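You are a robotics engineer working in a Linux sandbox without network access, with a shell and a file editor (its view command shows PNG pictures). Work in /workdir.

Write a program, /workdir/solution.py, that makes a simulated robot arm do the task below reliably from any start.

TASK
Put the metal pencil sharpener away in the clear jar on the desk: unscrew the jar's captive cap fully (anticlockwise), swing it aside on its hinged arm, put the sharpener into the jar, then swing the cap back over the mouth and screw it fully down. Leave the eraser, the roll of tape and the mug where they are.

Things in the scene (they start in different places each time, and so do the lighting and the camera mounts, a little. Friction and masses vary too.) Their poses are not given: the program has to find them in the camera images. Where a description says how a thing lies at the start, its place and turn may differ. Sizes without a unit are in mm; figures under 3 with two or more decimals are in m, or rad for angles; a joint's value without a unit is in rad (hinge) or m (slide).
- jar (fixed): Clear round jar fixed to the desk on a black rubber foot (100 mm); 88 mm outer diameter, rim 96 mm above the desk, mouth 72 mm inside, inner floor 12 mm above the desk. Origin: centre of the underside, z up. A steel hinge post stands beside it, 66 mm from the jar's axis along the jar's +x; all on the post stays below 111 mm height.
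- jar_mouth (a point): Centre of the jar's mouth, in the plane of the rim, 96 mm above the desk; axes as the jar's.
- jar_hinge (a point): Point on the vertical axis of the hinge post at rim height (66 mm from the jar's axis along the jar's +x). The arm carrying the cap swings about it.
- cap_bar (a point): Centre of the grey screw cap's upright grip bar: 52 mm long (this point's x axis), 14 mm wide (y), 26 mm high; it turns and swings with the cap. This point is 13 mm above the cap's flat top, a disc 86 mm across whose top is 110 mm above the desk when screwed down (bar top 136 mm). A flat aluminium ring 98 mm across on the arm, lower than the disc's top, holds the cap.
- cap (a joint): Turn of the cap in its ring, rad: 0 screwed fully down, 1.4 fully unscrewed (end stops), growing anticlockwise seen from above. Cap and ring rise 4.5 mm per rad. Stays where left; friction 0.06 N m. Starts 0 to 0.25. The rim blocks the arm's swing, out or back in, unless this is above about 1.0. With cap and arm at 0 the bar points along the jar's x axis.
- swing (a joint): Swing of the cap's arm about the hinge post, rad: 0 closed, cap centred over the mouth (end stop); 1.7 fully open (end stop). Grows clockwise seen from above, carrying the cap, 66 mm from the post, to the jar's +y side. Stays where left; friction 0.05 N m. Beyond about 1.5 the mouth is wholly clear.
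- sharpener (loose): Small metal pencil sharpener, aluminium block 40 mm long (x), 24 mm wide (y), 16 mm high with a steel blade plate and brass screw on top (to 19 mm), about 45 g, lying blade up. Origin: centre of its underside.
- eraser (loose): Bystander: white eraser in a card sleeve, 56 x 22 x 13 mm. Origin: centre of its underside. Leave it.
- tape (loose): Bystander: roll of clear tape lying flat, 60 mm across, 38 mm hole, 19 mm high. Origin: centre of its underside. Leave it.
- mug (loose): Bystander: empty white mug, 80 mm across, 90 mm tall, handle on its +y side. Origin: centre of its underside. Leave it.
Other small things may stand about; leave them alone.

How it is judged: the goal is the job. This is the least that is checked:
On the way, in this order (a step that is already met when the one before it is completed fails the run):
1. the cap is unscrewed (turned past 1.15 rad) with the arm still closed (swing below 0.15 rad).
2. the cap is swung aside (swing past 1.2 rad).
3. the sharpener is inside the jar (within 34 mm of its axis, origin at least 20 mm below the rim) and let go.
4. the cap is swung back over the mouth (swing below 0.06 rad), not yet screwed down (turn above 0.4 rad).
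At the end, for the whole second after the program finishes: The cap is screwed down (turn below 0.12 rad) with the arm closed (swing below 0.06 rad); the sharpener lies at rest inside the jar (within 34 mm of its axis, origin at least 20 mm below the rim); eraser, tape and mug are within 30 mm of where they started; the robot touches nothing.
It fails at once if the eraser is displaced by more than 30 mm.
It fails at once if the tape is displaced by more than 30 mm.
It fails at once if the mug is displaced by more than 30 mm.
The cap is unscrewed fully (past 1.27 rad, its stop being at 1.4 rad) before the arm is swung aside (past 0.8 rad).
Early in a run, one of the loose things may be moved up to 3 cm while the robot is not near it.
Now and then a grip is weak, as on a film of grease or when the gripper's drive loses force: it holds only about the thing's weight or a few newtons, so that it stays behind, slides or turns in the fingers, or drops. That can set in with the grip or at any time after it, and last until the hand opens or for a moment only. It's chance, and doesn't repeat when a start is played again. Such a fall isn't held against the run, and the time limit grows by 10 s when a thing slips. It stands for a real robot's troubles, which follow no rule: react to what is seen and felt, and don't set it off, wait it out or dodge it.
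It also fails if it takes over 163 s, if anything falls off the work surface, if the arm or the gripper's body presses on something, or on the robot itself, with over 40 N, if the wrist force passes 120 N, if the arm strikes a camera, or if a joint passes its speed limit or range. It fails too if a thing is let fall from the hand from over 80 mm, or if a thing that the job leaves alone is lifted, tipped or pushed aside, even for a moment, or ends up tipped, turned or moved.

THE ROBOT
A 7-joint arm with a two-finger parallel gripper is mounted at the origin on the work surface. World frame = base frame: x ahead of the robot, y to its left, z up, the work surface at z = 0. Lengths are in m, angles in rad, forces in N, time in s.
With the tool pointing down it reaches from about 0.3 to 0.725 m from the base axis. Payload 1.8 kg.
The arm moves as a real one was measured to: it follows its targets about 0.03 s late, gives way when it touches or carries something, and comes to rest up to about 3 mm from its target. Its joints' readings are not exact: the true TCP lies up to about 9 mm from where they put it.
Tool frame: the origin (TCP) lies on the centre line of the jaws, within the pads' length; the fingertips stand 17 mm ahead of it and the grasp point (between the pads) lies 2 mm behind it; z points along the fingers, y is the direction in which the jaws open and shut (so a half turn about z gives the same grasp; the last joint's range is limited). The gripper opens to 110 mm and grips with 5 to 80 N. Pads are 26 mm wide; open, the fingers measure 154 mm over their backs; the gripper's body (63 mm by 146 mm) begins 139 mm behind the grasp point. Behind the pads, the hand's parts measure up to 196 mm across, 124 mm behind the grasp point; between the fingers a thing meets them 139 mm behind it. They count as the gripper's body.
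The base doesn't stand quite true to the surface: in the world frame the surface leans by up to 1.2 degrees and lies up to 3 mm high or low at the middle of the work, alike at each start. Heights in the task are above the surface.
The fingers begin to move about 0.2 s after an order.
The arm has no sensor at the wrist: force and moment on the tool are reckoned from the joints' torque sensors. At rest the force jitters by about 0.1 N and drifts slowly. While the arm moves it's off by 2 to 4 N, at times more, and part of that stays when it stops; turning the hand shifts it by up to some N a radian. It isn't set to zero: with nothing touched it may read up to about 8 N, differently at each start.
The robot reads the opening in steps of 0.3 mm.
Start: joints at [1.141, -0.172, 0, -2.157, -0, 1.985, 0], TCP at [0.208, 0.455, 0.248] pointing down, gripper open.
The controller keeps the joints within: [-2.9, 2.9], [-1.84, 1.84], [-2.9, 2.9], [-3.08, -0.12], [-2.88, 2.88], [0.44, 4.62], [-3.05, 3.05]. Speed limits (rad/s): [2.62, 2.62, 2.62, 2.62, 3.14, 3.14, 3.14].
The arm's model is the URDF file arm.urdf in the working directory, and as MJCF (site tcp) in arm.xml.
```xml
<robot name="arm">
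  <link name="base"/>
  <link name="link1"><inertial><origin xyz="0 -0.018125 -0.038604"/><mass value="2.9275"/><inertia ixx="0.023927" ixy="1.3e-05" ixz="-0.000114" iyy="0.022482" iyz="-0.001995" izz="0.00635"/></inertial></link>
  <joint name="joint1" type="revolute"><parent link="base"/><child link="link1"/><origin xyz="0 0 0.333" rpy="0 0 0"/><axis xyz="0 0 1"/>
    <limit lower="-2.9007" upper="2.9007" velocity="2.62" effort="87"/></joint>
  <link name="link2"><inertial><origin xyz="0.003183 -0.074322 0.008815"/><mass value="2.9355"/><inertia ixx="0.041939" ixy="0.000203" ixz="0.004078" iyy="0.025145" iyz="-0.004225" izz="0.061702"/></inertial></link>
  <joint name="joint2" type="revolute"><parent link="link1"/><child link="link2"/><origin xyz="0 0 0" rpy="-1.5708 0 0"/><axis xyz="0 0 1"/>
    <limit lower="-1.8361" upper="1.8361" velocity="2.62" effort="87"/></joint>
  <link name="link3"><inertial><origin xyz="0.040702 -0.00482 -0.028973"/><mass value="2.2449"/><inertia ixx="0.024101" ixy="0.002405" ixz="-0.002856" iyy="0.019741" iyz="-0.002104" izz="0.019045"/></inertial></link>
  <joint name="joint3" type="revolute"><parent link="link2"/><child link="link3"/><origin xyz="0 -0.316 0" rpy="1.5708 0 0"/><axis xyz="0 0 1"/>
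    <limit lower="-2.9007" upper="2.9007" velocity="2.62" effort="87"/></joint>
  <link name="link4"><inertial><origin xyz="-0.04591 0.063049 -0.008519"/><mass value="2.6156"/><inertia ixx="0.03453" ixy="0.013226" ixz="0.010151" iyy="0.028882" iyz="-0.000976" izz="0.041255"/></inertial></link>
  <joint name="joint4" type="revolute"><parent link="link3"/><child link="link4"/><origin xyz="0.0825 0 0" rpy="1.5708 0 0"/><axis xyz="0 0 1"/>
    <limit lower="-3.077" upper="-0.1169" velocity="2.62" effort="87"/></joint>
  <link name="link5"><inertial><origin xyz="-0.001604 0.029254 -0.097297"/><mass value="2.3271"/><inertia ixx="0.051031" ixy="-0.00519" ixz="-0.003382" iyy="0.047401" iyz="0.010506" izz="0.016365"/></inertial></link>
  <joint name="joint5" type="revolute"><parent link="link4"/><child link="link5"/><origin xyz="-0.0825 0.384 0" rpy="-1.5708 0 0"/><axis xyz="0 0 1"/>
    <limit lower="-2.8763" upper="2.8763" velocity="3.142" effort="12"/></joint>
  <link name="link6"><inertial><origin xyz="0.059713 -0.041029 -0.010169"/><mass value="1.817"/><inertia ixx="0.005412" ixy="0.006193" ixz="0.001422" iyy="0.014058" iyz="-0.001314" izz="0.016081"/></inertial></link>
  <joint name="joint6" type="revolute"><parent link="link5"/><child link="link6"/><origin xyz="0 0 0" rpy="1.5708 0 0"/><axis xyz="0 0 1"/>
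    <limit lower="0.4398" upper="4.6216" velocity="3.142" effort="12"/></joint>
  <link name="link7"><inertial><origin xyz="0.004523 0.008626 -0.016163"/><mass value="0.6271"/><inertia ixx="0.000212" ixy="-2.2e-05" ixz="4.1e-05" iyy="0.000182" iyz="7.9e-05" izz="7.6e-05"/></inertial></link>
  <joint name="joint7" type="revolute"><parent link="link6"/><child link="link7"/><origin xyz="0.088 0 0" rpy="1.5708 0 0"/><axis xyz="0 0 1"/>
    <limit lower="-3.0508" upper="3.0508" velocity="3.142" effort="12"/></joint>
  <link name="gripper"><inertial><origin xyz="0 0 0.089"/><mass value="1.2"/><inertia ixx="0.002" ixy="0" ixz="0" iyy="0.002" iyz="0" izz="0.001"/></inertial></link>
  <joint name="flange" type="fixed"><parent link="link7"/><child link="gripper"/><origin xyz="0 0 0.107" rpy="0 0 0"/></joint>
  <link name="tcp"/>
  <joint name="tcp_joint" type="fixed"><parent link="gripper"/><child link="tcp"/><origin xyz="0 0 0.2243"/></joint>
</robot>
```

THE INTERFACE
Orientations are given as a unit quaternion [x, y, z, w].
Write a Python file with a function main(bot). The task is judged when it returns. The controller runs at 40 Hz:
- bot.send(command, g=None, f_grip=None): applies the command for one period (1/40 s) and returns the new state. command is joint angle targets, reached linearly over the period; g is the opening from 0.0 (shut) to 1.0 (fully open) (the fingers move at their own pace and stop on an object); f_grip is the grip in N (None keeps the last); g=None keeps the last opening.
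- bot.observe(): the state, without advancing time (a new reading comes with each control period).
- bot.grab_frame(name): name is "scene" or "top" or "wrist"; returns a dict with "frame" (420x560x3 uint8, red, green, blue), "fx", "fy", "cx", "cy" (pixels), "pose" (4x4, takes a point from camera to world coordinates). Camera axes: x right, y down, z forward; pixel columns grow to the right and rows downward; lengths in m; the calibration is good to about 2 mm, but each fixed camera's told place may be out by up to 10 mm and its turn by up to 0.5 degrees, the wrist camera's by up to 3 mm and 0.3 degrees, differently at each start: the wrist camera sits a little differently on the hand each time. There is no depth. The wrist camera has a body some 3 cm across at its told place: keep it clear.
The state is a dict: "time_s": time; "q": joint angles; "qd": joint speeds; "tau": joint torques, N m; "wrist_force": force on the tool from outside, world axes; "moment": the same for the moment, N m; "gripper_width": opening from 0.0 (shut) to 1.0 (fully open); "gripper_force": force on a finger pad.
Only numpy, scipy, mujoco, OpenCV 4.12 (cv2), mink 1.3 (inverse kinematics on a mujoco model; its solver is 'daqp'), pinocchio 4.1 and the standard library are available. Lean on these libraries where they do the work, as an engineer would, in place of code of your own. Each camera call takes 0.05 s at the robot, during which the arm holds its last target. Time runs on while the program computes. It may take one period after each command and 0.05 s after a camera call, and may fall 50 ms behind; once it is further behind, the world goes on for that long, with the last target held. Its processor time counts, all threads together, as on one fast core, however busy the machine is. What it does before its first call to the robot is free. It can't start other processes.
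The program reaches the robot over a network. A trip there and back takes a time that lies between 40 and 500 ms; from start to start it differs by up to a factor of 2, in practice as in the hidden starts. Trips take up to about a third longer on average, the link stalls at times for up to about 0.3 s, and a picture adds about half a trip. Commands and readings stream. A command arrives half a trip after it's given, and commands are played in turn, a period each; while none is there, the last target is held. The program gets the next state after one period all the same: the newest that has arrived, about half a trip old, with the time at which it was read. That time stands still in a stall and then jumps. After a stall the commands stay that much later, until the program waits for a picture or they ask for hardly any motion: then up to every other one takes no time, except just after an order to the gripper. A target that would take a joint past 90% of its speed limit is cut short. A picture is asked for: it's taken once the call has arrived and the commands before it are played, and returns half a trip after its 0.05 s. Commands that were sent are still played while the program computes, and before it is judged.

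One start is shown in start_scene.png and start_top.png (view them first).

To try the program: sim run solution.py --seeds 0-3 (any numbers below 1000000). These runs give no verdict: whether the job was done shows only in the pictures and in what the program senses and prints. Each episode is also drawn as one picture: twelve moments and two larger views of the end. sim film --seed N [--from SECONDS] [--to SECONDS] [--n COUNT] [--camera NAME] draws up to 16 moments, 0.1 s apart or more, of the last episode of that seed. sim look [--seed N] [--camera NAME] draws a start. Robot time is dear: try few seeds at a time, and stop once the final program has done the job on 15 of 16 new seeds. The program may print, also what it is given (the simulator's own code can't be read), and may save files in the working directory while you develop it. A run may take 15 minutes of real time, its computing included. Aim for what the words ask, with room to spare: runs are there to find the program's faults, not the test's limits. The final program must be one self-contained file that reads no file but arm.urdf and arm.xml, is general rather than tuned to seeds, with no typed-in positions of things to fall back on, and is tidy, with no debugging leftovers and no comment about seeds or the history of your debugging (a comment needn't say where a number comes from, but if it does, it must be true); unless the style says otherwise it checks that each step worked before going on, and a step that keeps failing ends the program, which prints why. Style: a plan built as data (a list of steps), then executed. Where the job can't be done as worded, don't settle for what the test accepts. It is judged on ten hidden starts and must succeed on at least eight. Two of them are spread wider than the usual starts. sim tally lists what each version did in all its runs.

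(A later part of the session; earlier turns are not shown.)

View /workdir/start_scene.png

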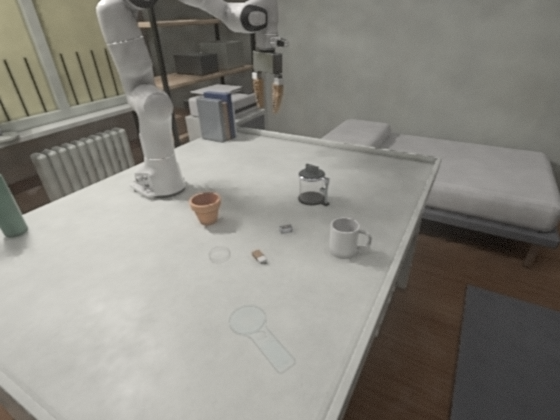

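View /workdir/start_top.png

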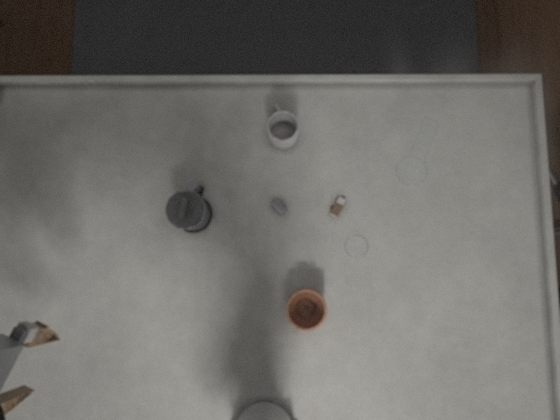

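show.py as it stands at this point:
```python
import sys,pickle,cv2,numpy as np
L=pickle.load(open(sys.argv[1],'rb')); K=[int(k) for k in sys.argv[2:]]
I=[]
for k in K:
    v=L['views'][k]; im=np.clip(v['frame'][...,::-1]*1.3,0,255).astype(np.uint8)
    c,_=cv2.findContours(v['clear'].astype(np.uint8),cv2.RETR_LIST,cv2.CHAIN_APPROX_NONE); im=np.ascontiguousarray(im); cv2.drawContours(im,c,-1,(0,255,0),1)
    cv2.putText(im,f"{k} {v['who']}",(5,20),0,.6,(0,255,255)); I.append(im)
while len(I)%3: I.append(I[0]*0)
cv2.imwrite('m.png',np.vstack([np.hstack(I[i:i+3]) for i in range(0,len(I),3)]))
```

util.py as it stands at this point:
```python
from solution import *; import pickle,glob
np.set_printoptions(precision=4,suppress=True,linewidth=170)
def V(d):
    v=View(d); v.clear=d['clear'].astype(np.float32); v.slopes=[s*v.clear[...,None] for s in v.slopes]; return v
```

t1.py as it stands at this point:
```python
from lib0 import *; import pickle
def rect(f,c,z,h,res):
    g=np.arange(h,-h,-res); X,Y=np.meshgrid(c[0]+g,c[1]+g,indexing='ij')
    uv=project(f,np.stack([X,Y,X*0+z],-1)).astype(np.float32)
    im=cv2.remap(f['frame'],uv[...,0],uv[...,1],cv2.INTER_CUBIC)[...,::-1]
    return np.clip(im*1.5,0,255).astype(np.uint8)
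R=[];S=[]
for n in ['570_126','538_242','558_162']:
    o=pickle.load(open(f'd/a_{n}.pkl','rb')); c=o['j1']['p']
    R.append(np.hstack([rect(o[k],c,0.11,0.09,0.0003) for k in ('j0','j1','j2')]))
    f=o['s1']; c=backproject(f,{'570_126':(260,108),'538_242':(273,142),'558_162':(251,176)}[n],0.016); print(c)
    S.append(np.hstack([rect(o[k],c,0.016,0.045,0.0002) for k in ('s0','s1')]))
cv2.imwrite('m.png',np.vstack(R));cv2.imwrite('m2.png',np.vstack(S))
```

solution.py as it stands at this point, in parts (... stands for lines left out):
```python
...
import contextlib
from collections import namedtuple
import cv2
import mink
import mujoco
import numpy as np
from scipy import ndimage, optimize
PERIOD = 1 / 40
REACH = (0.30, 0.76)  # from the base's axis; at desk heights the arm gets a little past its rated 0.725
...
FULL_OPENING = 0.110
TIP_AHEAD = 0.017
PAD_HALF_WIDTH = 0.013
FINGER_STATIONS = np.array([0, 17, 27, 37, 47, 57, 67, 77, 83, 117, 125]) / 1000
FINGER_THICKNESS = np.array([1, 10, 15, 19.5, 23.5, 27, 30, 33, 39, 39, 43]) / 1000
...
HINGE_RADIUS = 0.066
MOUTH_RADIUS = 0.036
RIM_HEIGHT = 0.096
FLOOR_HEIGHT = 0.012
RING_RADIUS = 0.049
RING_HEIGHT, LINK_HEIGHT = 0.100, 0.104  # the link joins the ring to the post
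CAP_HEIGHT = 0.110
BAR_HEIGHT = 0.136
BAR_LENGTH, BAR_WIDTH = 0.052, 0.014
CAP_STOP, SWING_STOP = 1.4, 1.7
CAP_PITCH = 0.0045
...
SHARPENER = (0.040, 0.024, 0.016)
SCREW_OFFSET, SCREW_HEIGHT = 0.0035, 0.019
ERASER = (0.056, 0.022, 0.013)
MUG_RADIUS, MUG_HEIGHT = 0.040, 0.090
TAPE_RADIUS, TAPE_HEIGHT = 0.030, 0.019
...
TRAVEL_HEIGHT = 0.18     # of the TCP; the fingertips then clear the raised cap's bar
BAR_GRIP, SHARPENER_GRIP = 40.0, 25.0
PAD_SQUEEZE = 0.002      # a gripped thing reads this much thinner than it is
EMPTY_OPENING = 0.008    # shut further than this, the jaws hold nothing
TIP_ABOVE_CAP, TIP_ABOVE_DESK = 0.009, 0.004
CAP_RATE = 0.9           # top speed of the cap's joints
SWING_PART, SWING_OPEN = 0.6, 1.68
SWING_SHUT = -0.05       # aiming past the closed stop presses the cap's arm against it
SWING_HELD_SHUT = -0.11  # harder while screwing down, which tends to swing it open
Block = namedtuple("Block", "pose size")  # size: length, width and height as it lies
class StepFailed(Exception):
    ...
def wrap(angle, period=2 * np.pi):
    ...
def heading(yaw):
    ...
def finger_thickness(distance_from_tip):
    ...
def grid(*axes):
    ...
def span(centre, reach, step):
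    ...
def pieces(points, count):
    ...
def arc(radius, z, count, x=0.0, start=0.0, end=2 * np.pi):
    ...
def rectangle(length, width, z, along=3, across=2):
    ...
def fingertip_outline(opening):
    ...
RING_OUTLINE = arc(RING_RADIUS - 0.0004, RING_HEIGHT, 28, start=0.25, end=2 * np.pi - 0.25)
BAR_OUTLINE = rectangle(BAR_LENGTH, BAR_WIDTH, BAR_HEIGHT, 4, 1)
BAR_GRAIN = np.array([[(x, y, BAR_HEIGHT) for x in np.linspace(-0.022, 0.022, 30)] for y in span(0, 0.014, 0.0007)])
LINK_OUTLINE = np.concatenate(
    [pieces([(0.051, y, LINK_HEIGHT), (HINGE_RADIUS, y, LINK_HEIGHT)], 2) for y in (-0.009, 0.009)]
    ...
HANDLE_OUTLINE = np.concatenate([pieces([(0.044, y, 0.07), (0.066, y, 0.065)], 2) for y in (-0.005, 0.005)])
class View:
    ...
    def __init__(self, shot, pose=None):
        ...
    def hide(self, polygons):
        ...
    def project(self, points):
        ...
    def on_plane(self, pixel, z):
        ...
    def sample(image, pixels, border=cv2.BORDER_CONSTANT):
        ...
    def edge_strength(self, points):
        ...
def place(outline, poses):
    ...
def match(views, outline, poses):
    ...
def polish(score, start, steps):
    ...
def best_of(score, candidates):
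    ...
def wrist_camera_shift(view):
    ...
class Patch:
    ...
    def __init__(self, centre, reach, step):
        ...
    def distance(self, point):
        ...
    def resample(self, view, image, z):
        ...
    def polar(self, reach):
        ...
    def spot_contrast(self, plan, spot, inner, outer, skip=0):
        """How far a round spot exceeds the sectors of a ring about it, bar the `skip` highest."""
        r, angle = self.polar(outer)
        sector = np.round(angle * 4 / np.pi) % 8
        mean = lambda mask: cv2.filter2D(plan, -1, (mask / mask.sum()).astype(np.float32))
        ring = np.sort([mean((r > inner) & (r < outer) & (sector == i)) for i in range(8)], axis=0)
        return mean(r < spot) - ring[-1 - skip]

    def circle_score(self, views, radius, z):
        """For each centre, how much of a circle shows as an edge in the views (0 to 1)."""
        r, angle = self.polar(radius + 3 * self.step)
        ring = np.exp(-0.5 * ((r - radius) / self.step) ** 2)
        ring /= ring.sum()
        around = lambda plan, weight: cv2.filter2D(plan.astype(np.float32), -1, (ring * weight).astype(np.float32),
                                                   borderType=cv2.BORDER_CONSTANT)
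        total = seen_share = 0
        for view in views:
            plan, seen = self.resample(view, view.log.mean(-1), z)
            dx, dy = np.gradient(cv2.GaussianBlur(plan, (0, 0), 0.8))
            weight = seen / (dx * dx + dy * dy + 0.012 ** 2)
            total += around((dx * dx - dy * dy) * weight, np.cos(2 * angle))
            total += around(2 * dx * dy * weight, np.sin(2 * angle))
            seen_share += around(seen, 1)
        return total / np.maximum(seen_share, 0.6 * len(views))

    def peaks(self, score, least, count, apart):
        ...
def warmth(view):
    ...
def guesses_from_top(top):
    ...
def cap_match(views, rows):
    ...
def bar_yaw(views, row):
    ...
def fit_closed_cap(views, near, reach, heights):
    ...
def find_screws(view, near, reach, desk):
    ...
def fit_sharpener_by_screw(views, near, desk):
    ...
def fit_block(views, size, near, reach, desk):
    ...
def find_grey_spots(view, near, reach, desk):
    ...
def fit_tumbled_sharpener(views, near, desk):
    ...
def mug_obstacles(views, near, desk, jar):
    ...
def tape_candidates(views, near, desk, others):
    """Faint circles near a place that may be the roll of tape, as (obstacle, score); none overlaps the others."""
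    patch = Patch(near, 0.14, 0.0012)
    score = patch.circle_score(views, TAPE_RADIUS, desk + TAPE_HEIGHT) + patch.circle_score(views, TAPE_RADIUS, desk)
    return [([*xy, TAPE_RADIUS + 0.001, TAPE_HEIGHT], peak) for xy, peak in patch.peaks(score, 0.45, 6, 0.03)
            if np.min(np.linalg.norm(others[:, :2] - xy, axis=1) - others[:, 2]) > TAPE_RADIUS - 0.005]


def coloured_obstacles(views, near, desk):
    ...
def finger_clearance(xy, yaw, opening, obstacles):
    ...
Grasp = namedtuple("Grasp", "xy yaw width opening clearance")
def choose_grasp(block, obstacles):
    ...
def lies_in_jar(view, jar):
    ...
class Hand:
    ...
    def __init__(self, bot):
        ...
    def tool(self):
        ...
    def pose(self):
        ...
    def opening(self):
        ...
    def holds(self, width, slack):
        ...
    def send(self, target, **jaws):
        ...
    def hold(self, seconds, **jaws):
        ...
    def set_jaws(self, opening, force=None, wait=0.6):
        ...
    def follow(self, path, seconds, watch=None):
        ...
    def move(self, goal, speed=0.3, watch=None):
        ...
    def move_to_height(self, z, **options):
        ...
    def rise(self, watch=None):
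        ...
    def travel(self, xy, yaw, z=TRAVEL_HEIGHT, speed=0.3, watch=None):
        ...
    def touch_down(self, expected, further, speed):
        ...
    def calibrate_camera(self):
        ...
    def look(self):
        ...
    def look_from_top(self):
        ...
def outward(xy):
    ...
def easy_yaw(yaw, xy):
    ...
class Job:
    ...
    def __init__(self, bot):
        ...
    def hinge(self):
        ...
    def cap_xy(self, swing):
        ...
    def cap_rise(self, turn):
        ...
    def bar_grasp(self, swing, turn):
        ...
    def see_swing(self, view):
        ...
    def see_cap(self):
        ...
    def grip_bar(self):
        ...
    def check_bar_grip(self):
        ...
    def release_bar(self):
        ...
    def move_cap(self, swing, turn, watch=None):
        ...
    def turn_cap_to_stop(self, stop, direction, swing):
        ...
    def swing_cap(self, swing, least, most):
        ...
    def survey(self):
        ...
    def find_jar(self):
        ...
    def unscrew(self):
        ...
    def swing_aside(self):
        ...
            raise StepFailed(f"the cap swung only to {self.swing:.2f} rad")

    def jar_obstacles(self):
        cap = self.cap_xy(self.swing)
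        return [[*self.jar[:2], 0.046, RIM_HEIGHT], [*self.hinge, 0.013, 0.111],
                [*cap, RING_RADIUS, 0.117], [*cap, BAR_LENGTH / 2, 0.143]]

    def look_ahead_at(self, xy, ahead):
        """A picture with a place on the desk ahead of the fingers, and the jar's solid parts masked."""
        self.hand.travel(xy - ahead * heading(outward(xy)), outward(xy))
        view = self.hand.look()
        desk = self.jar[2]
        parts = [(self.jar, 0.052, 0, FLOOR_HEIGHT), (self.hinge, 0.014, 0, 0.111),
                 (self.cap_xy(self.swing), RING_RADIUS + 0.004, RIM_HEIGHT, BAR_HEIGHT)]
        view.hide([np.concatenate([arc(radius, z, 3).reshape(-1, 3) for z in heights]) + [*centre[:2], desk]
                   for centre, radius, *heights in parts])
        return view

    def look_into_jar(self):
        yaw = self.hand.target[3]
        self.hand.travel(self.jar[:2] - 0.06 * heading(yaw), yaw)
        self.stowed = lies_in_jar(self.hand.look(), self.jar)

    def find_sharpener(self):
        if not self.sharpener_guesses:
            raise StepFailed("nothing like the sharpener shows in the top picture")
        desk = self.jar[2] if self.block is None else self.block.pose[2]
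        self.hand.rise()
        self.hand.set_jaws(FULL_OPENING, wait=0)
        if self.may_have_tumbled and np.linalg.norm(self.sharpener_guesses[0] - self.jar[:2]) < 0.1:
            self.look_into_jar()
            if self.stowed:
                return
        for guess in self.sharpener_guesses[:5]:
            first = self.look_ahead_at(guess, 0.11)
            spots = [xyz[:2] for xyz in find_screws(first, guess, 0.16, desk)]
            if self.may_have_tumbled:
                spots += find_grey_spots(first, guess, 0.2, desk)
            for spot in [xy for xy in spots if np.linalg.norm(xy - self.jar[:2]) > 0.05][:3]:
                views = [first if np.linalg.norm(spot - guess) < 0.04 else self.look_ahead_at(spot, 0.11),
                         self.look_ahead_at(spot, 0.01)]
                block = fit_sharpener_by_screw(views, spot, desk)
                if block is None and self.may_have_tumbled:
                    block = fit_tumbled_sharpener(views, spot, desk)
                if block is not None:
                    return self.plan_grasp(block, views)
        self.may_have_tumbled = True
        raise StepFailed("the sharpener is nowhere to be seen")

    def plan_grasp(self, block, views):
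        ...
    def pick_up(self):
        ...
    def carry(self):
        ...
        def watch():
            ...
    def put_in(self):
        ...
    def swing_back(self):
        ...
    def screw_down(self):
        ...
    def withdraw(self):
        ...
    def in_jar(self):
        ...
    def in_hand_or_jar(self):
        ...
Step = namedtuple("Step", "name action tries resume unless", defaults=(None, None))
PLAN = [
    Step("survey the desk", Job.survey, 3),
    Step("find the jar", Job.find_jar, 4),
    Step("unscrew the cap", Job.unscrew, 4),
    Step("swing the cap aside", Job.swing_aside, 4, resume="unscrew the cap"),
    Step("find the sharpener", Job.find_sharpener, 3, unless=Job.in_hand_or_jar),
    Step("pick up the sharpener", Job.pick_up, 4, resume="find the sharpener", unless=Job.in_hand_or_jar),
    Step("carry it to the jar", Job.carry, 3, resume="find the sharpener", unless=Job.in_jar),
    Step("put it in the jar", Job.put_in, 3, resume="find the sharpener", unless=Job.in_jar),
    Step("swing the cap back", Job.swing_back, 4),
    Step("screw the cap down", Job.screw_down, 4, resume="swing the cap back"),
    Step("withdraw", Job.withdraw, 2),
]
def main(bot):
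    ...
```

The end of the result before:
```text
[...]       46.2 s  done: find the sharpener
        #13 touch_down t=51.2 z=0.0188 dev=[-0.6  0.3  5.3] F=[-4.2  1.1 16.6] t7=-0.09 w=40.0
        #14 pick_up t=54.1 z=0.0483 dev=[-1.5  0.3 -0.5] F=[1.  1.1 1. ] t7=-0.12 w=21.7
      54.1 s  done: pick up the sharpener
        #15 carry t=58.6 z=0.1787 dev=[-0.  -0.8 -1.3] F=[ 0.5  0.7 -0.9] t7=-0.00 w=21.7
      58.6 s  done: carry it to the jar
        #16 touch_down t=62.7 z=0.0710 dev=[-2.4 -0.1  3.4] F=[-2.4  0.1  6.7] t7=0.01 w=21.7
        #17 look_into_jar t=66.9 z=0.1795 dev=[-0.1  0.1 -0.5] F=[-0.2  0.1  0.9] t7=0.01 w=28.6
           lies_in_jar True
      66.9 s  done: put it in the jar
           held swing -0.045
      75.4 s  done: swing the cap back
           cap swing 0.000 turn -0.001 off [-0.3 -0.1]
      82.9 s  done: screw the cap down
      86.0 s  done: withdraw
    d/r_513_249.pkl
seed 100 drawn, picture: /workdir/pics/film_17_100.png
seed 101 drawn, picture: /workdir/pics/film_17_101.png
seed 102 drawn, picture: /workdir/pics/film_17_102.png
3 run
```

```bash
cd /workdir; python show.py d/r_445_79.pkl 10 11 12; cp m.png m2.png;  python show.py d/r_513_249.pkl 10 11 12; cp m.png m3.png; python show.py d/r_489_118.pkl 6 7 12; python -c "
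import cv2,numpy as np
cv2.imwrite('m.png',np.vstack([cv2.imread('m2.png'),cv2.imread('m3.png'),cv2.imread('m.png')]))"; sim film --seed 100 --from 36.6 --to 38.2 --n 16 --camera scene
```

View /workdir/m.png

```text
picture: /workdir/pics/part_1_100.png
```

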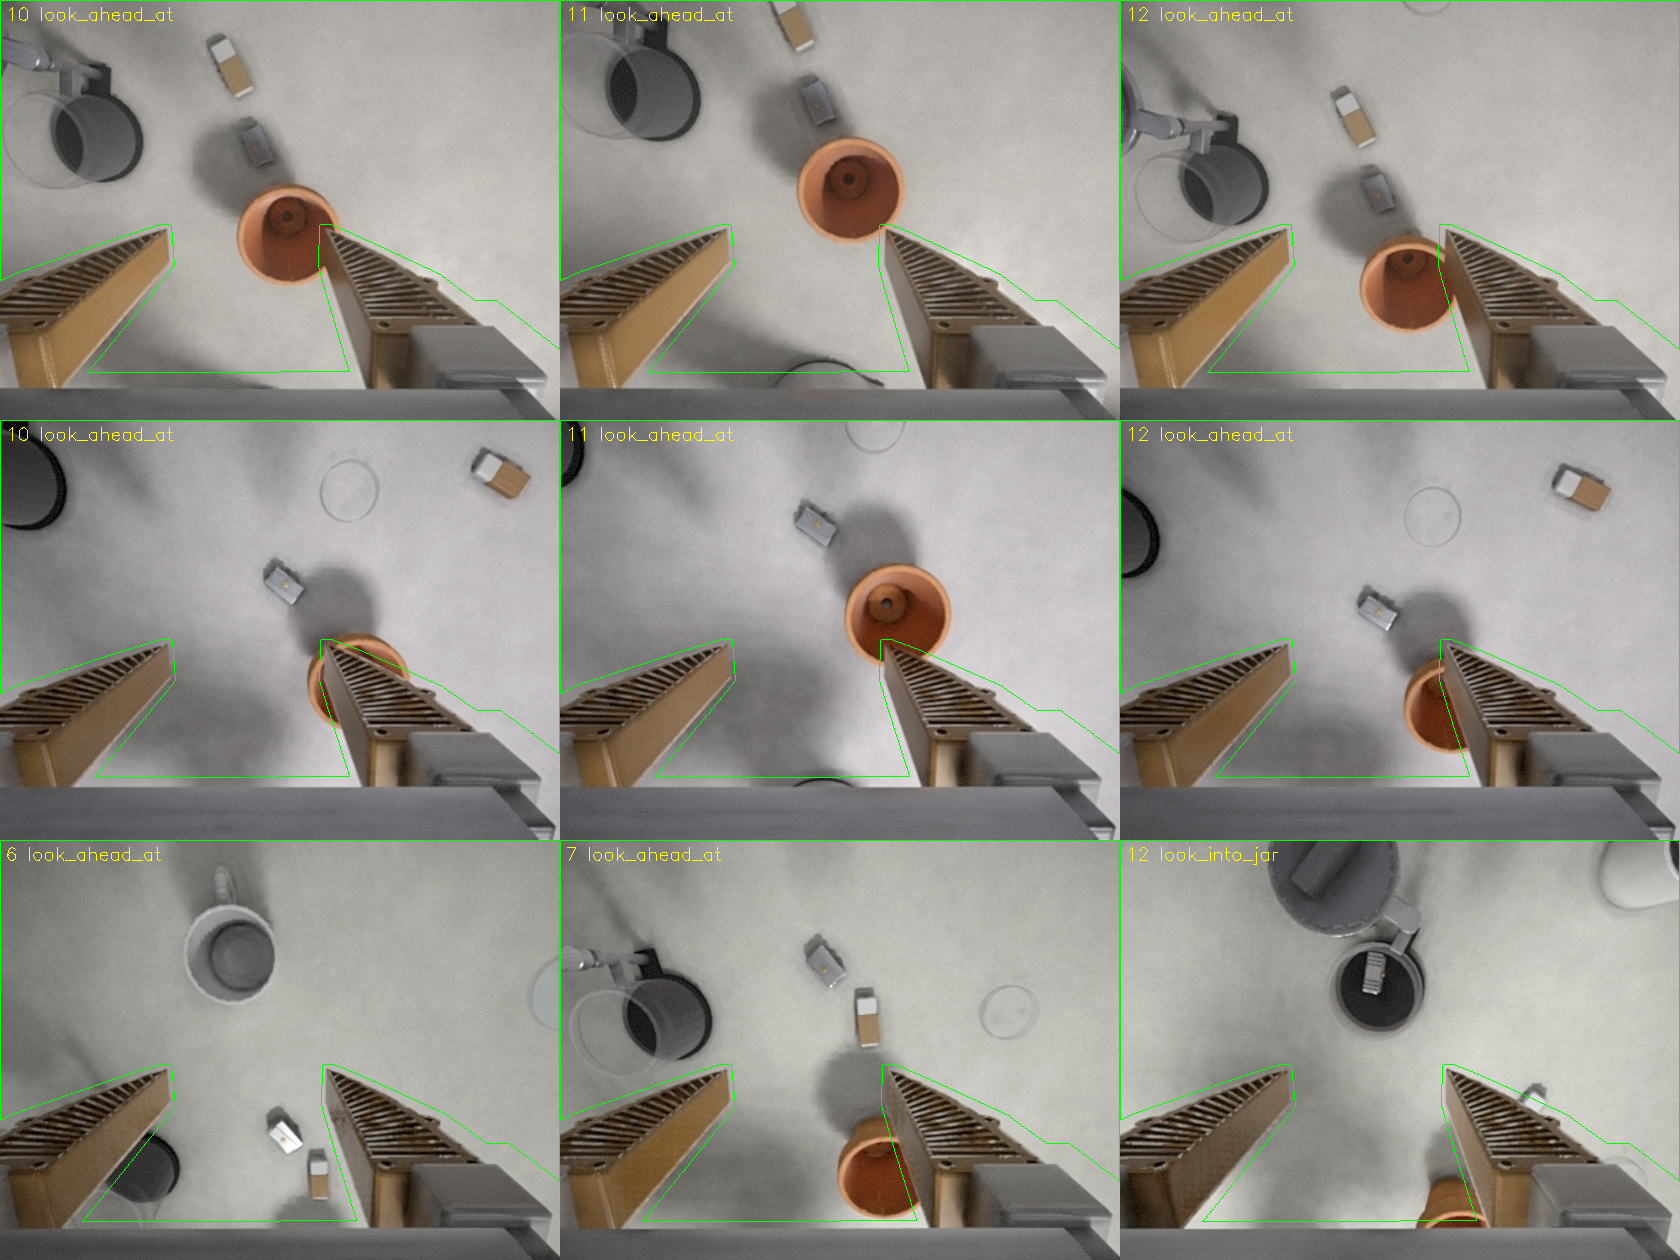

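```bash
cd /workdir; python - <<'E'
exec(open('ed.py').read())
rep('''    def circle_score(self, views, radius, z):
        """For each centre, how much of a circle shows as an edge in the views (0 to 1)."""''','''    def circle_score(self, views, radius, z, faint=False):
        """For each centre, how much of a circle shows as an edge in the views (0 to 1).

        With `faint`, the strong steps in brightness at the edges of shadows and opaque things don't count.
        """''')
rep("""            total += around((dx * dx - dy""","""            if faint:
                weight *= np.hypot(*np.gradient(cv2.GaussianBlur(plan, (0, 0), 3))) < 0.012
            total += around((dx * dx - dy""")
rep("patch.circle_score(views, TAPE_RADIUS, desk + TAPE_HEIGHT) + patch.circle_score(views, TAPE_RADIUS, desk)","sum(patch.circle_score(views, TAPE_RADIUS, z, faint=True) for z in (desk, desk + TAPE_HEIGHT))")
save()
E
cat > t12.py <<'E'
from util import *
def go(vs,b):
    p=Patch(b,.3,.0012)
    for fa in (False,True):
        sc=sum(p.circle_score(vs,.03,b[2]+z,faint=fa) for z in (0,.019))
        print('  ',[(x.round(2).tolist(),round(float(s),2)) for x,s in p.peaks(sc,.2,6,.03)])
for fn in sorted(glob.glob('d/r_*')):
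    L=pickle.load(open(fn,'rb')); b=L['block'][0]; print(fn,b)
    ks=[k for k,d in enumerate(L['views']) if d['who']=='look_ahead_at']; go([V(L['views'][k]) for k in ks[-2:]],b)
for n,c in zip(['570_126','538_242','558_162'],[(.6,-.087),(.503,-.152),(.581,-.143)]):
    o=pickle.load(open(f'd/a_{n}.pkl','rb')); v=View(o['s0']); v.clear[225:,:170]=0;v.clear[225:,320:]=0; v.clear[380:]=0; print(n); go([v],np.r_[c,.005])
o=pickle.load(open(glob.glob('d/b_*')[0],'rb')); v=View(o['mouth']); j=o['fit']+[0,0,.005,0,0]
def m(view,jar):
    patch = Patch(jar, MOUTH_RADIUS, 0.001)
    plan, seen = patch.resample(view, cv2.GaussianBlur(view.log.mean(-1), (0, 0), 1), jar[2] + FLOOR_HEIGHT + 0.008)
    floor = seen & (patch.distance(jar) < MOUTH_RADIUS - 0.005)
    print([int(ndimage.binary_opening(floor & (plan > np.percentile(plan[floor], 25) + t), np.ones((5, 5))).sum()) for t in (.1,.2,.3,.4,.6)])
m(v,j)
for fn in sorted(glob.glob('d/r_*')):
    L=pickle.load(open(fn,'rb'))
    for d in L['views']:
        if d['who']=='look_into_jar': m(V(d),L['jar'])
E
python t12.py
```

```text
d/r_445_79.pkl [ 0.3976 -0.0955  0.0039  0.1177]
   [([0.3, -0.11], 0.96), ([0.4, -0.09], 0.78), ([0.45, 0.06], 0.69), ([0.39, -0.05], 0.69), ([0.49, -0.1], 0.52), ([0.55, 0.03], 0.43)]
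   [([0.48, -0.09], 0.31), ([0.59, -0.19], 0.31), ([0.32, -0.11], 0.24)]
d/r_489_118.pkl [ 0.5251 -0.0702  0.0031  0.5708]
   [([0.45, -0.27], 1.21), ([0.5, 0.1], 0.82), ([0.33, -0.11], 0.71), ([0.53, -0.07], 0.65), ([0.28, -0.1], 0.59), ([0.73, -0.04], 0.55)]
   [([0.45, -0.27], 1.08), ([0.47, 0.19], 0.39), ([0.53, -0.07], 0.3), ([0.27, 0.02], 0.2), ([0.72, -0.03], 0.2)]
d/r_513_249.pkl [ 0.4009 -0.0352  0.0015 -2.2151]
   [([0.5, -0.1], 1.25), ([0.3, -0.11], 0.95), ([0.51, 0.23], 0.95), ([0.38, -0.11], 0.72), ([0.28, -0.15], 0.5), ([0.51, -0.27], 0.48)]
   [([0.5, -0.1], 1.22), ([0.58, 0.1], 0.23), ([0.21, 0.0], 0.22)]
570_126
   [([0.33, -0.11], 1.0), ([0.46, -0.08], 0.94), ([0.57, 0.11], 0.92), ([0.77, -0.12], 0.83), ([0.71, -0.08], 0.76), ([0.56, 0.2], 0.63)]
   [([0.46, -0.08], 0.68), ([0.77, -0.12], 0.54), ([0.67, -0.38], 0.46), ([0.71, -0.08], 0.31), ([0.36, 0.04], 0.24), ([0.49, -0.13], 0.21)]
538_242
   [([0.58, -0.23], 1.17), ([0.5, -0.16], 0.88), ([0.46, -0.32], 0.87), ([0.29, -0.11], 0.78), ([0.28, -0.07], 0.64), ([0.59, 0.12], 0.6)]
   [([0.58, -0.23], 1.17), ([0.51, -0.15], 0.23), ([0.63, -0.2], 0.21)]
558_162
   [([0.48, -0.28], 1.18), ([0.56, 0.15], 0.98), ([0.33, -0.11], 0.85), ([0.59, -0.16], 0.63), ([0.28, -0.09], 0.5), ([0.48, -0.11], 0.42)]
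   [([0.48, -0.28], 1.16), ([0.68, -0.39], 0.41), ([0.74, -0.37], 0.27), ([0.58, -0.15], 0.22), ([0.62, -0.44], 0.2)]
[403, 0, 0, 0, 0]
[1604, 748, 724, 704, 657]
[1492, 993, 967, 950, 894]
```

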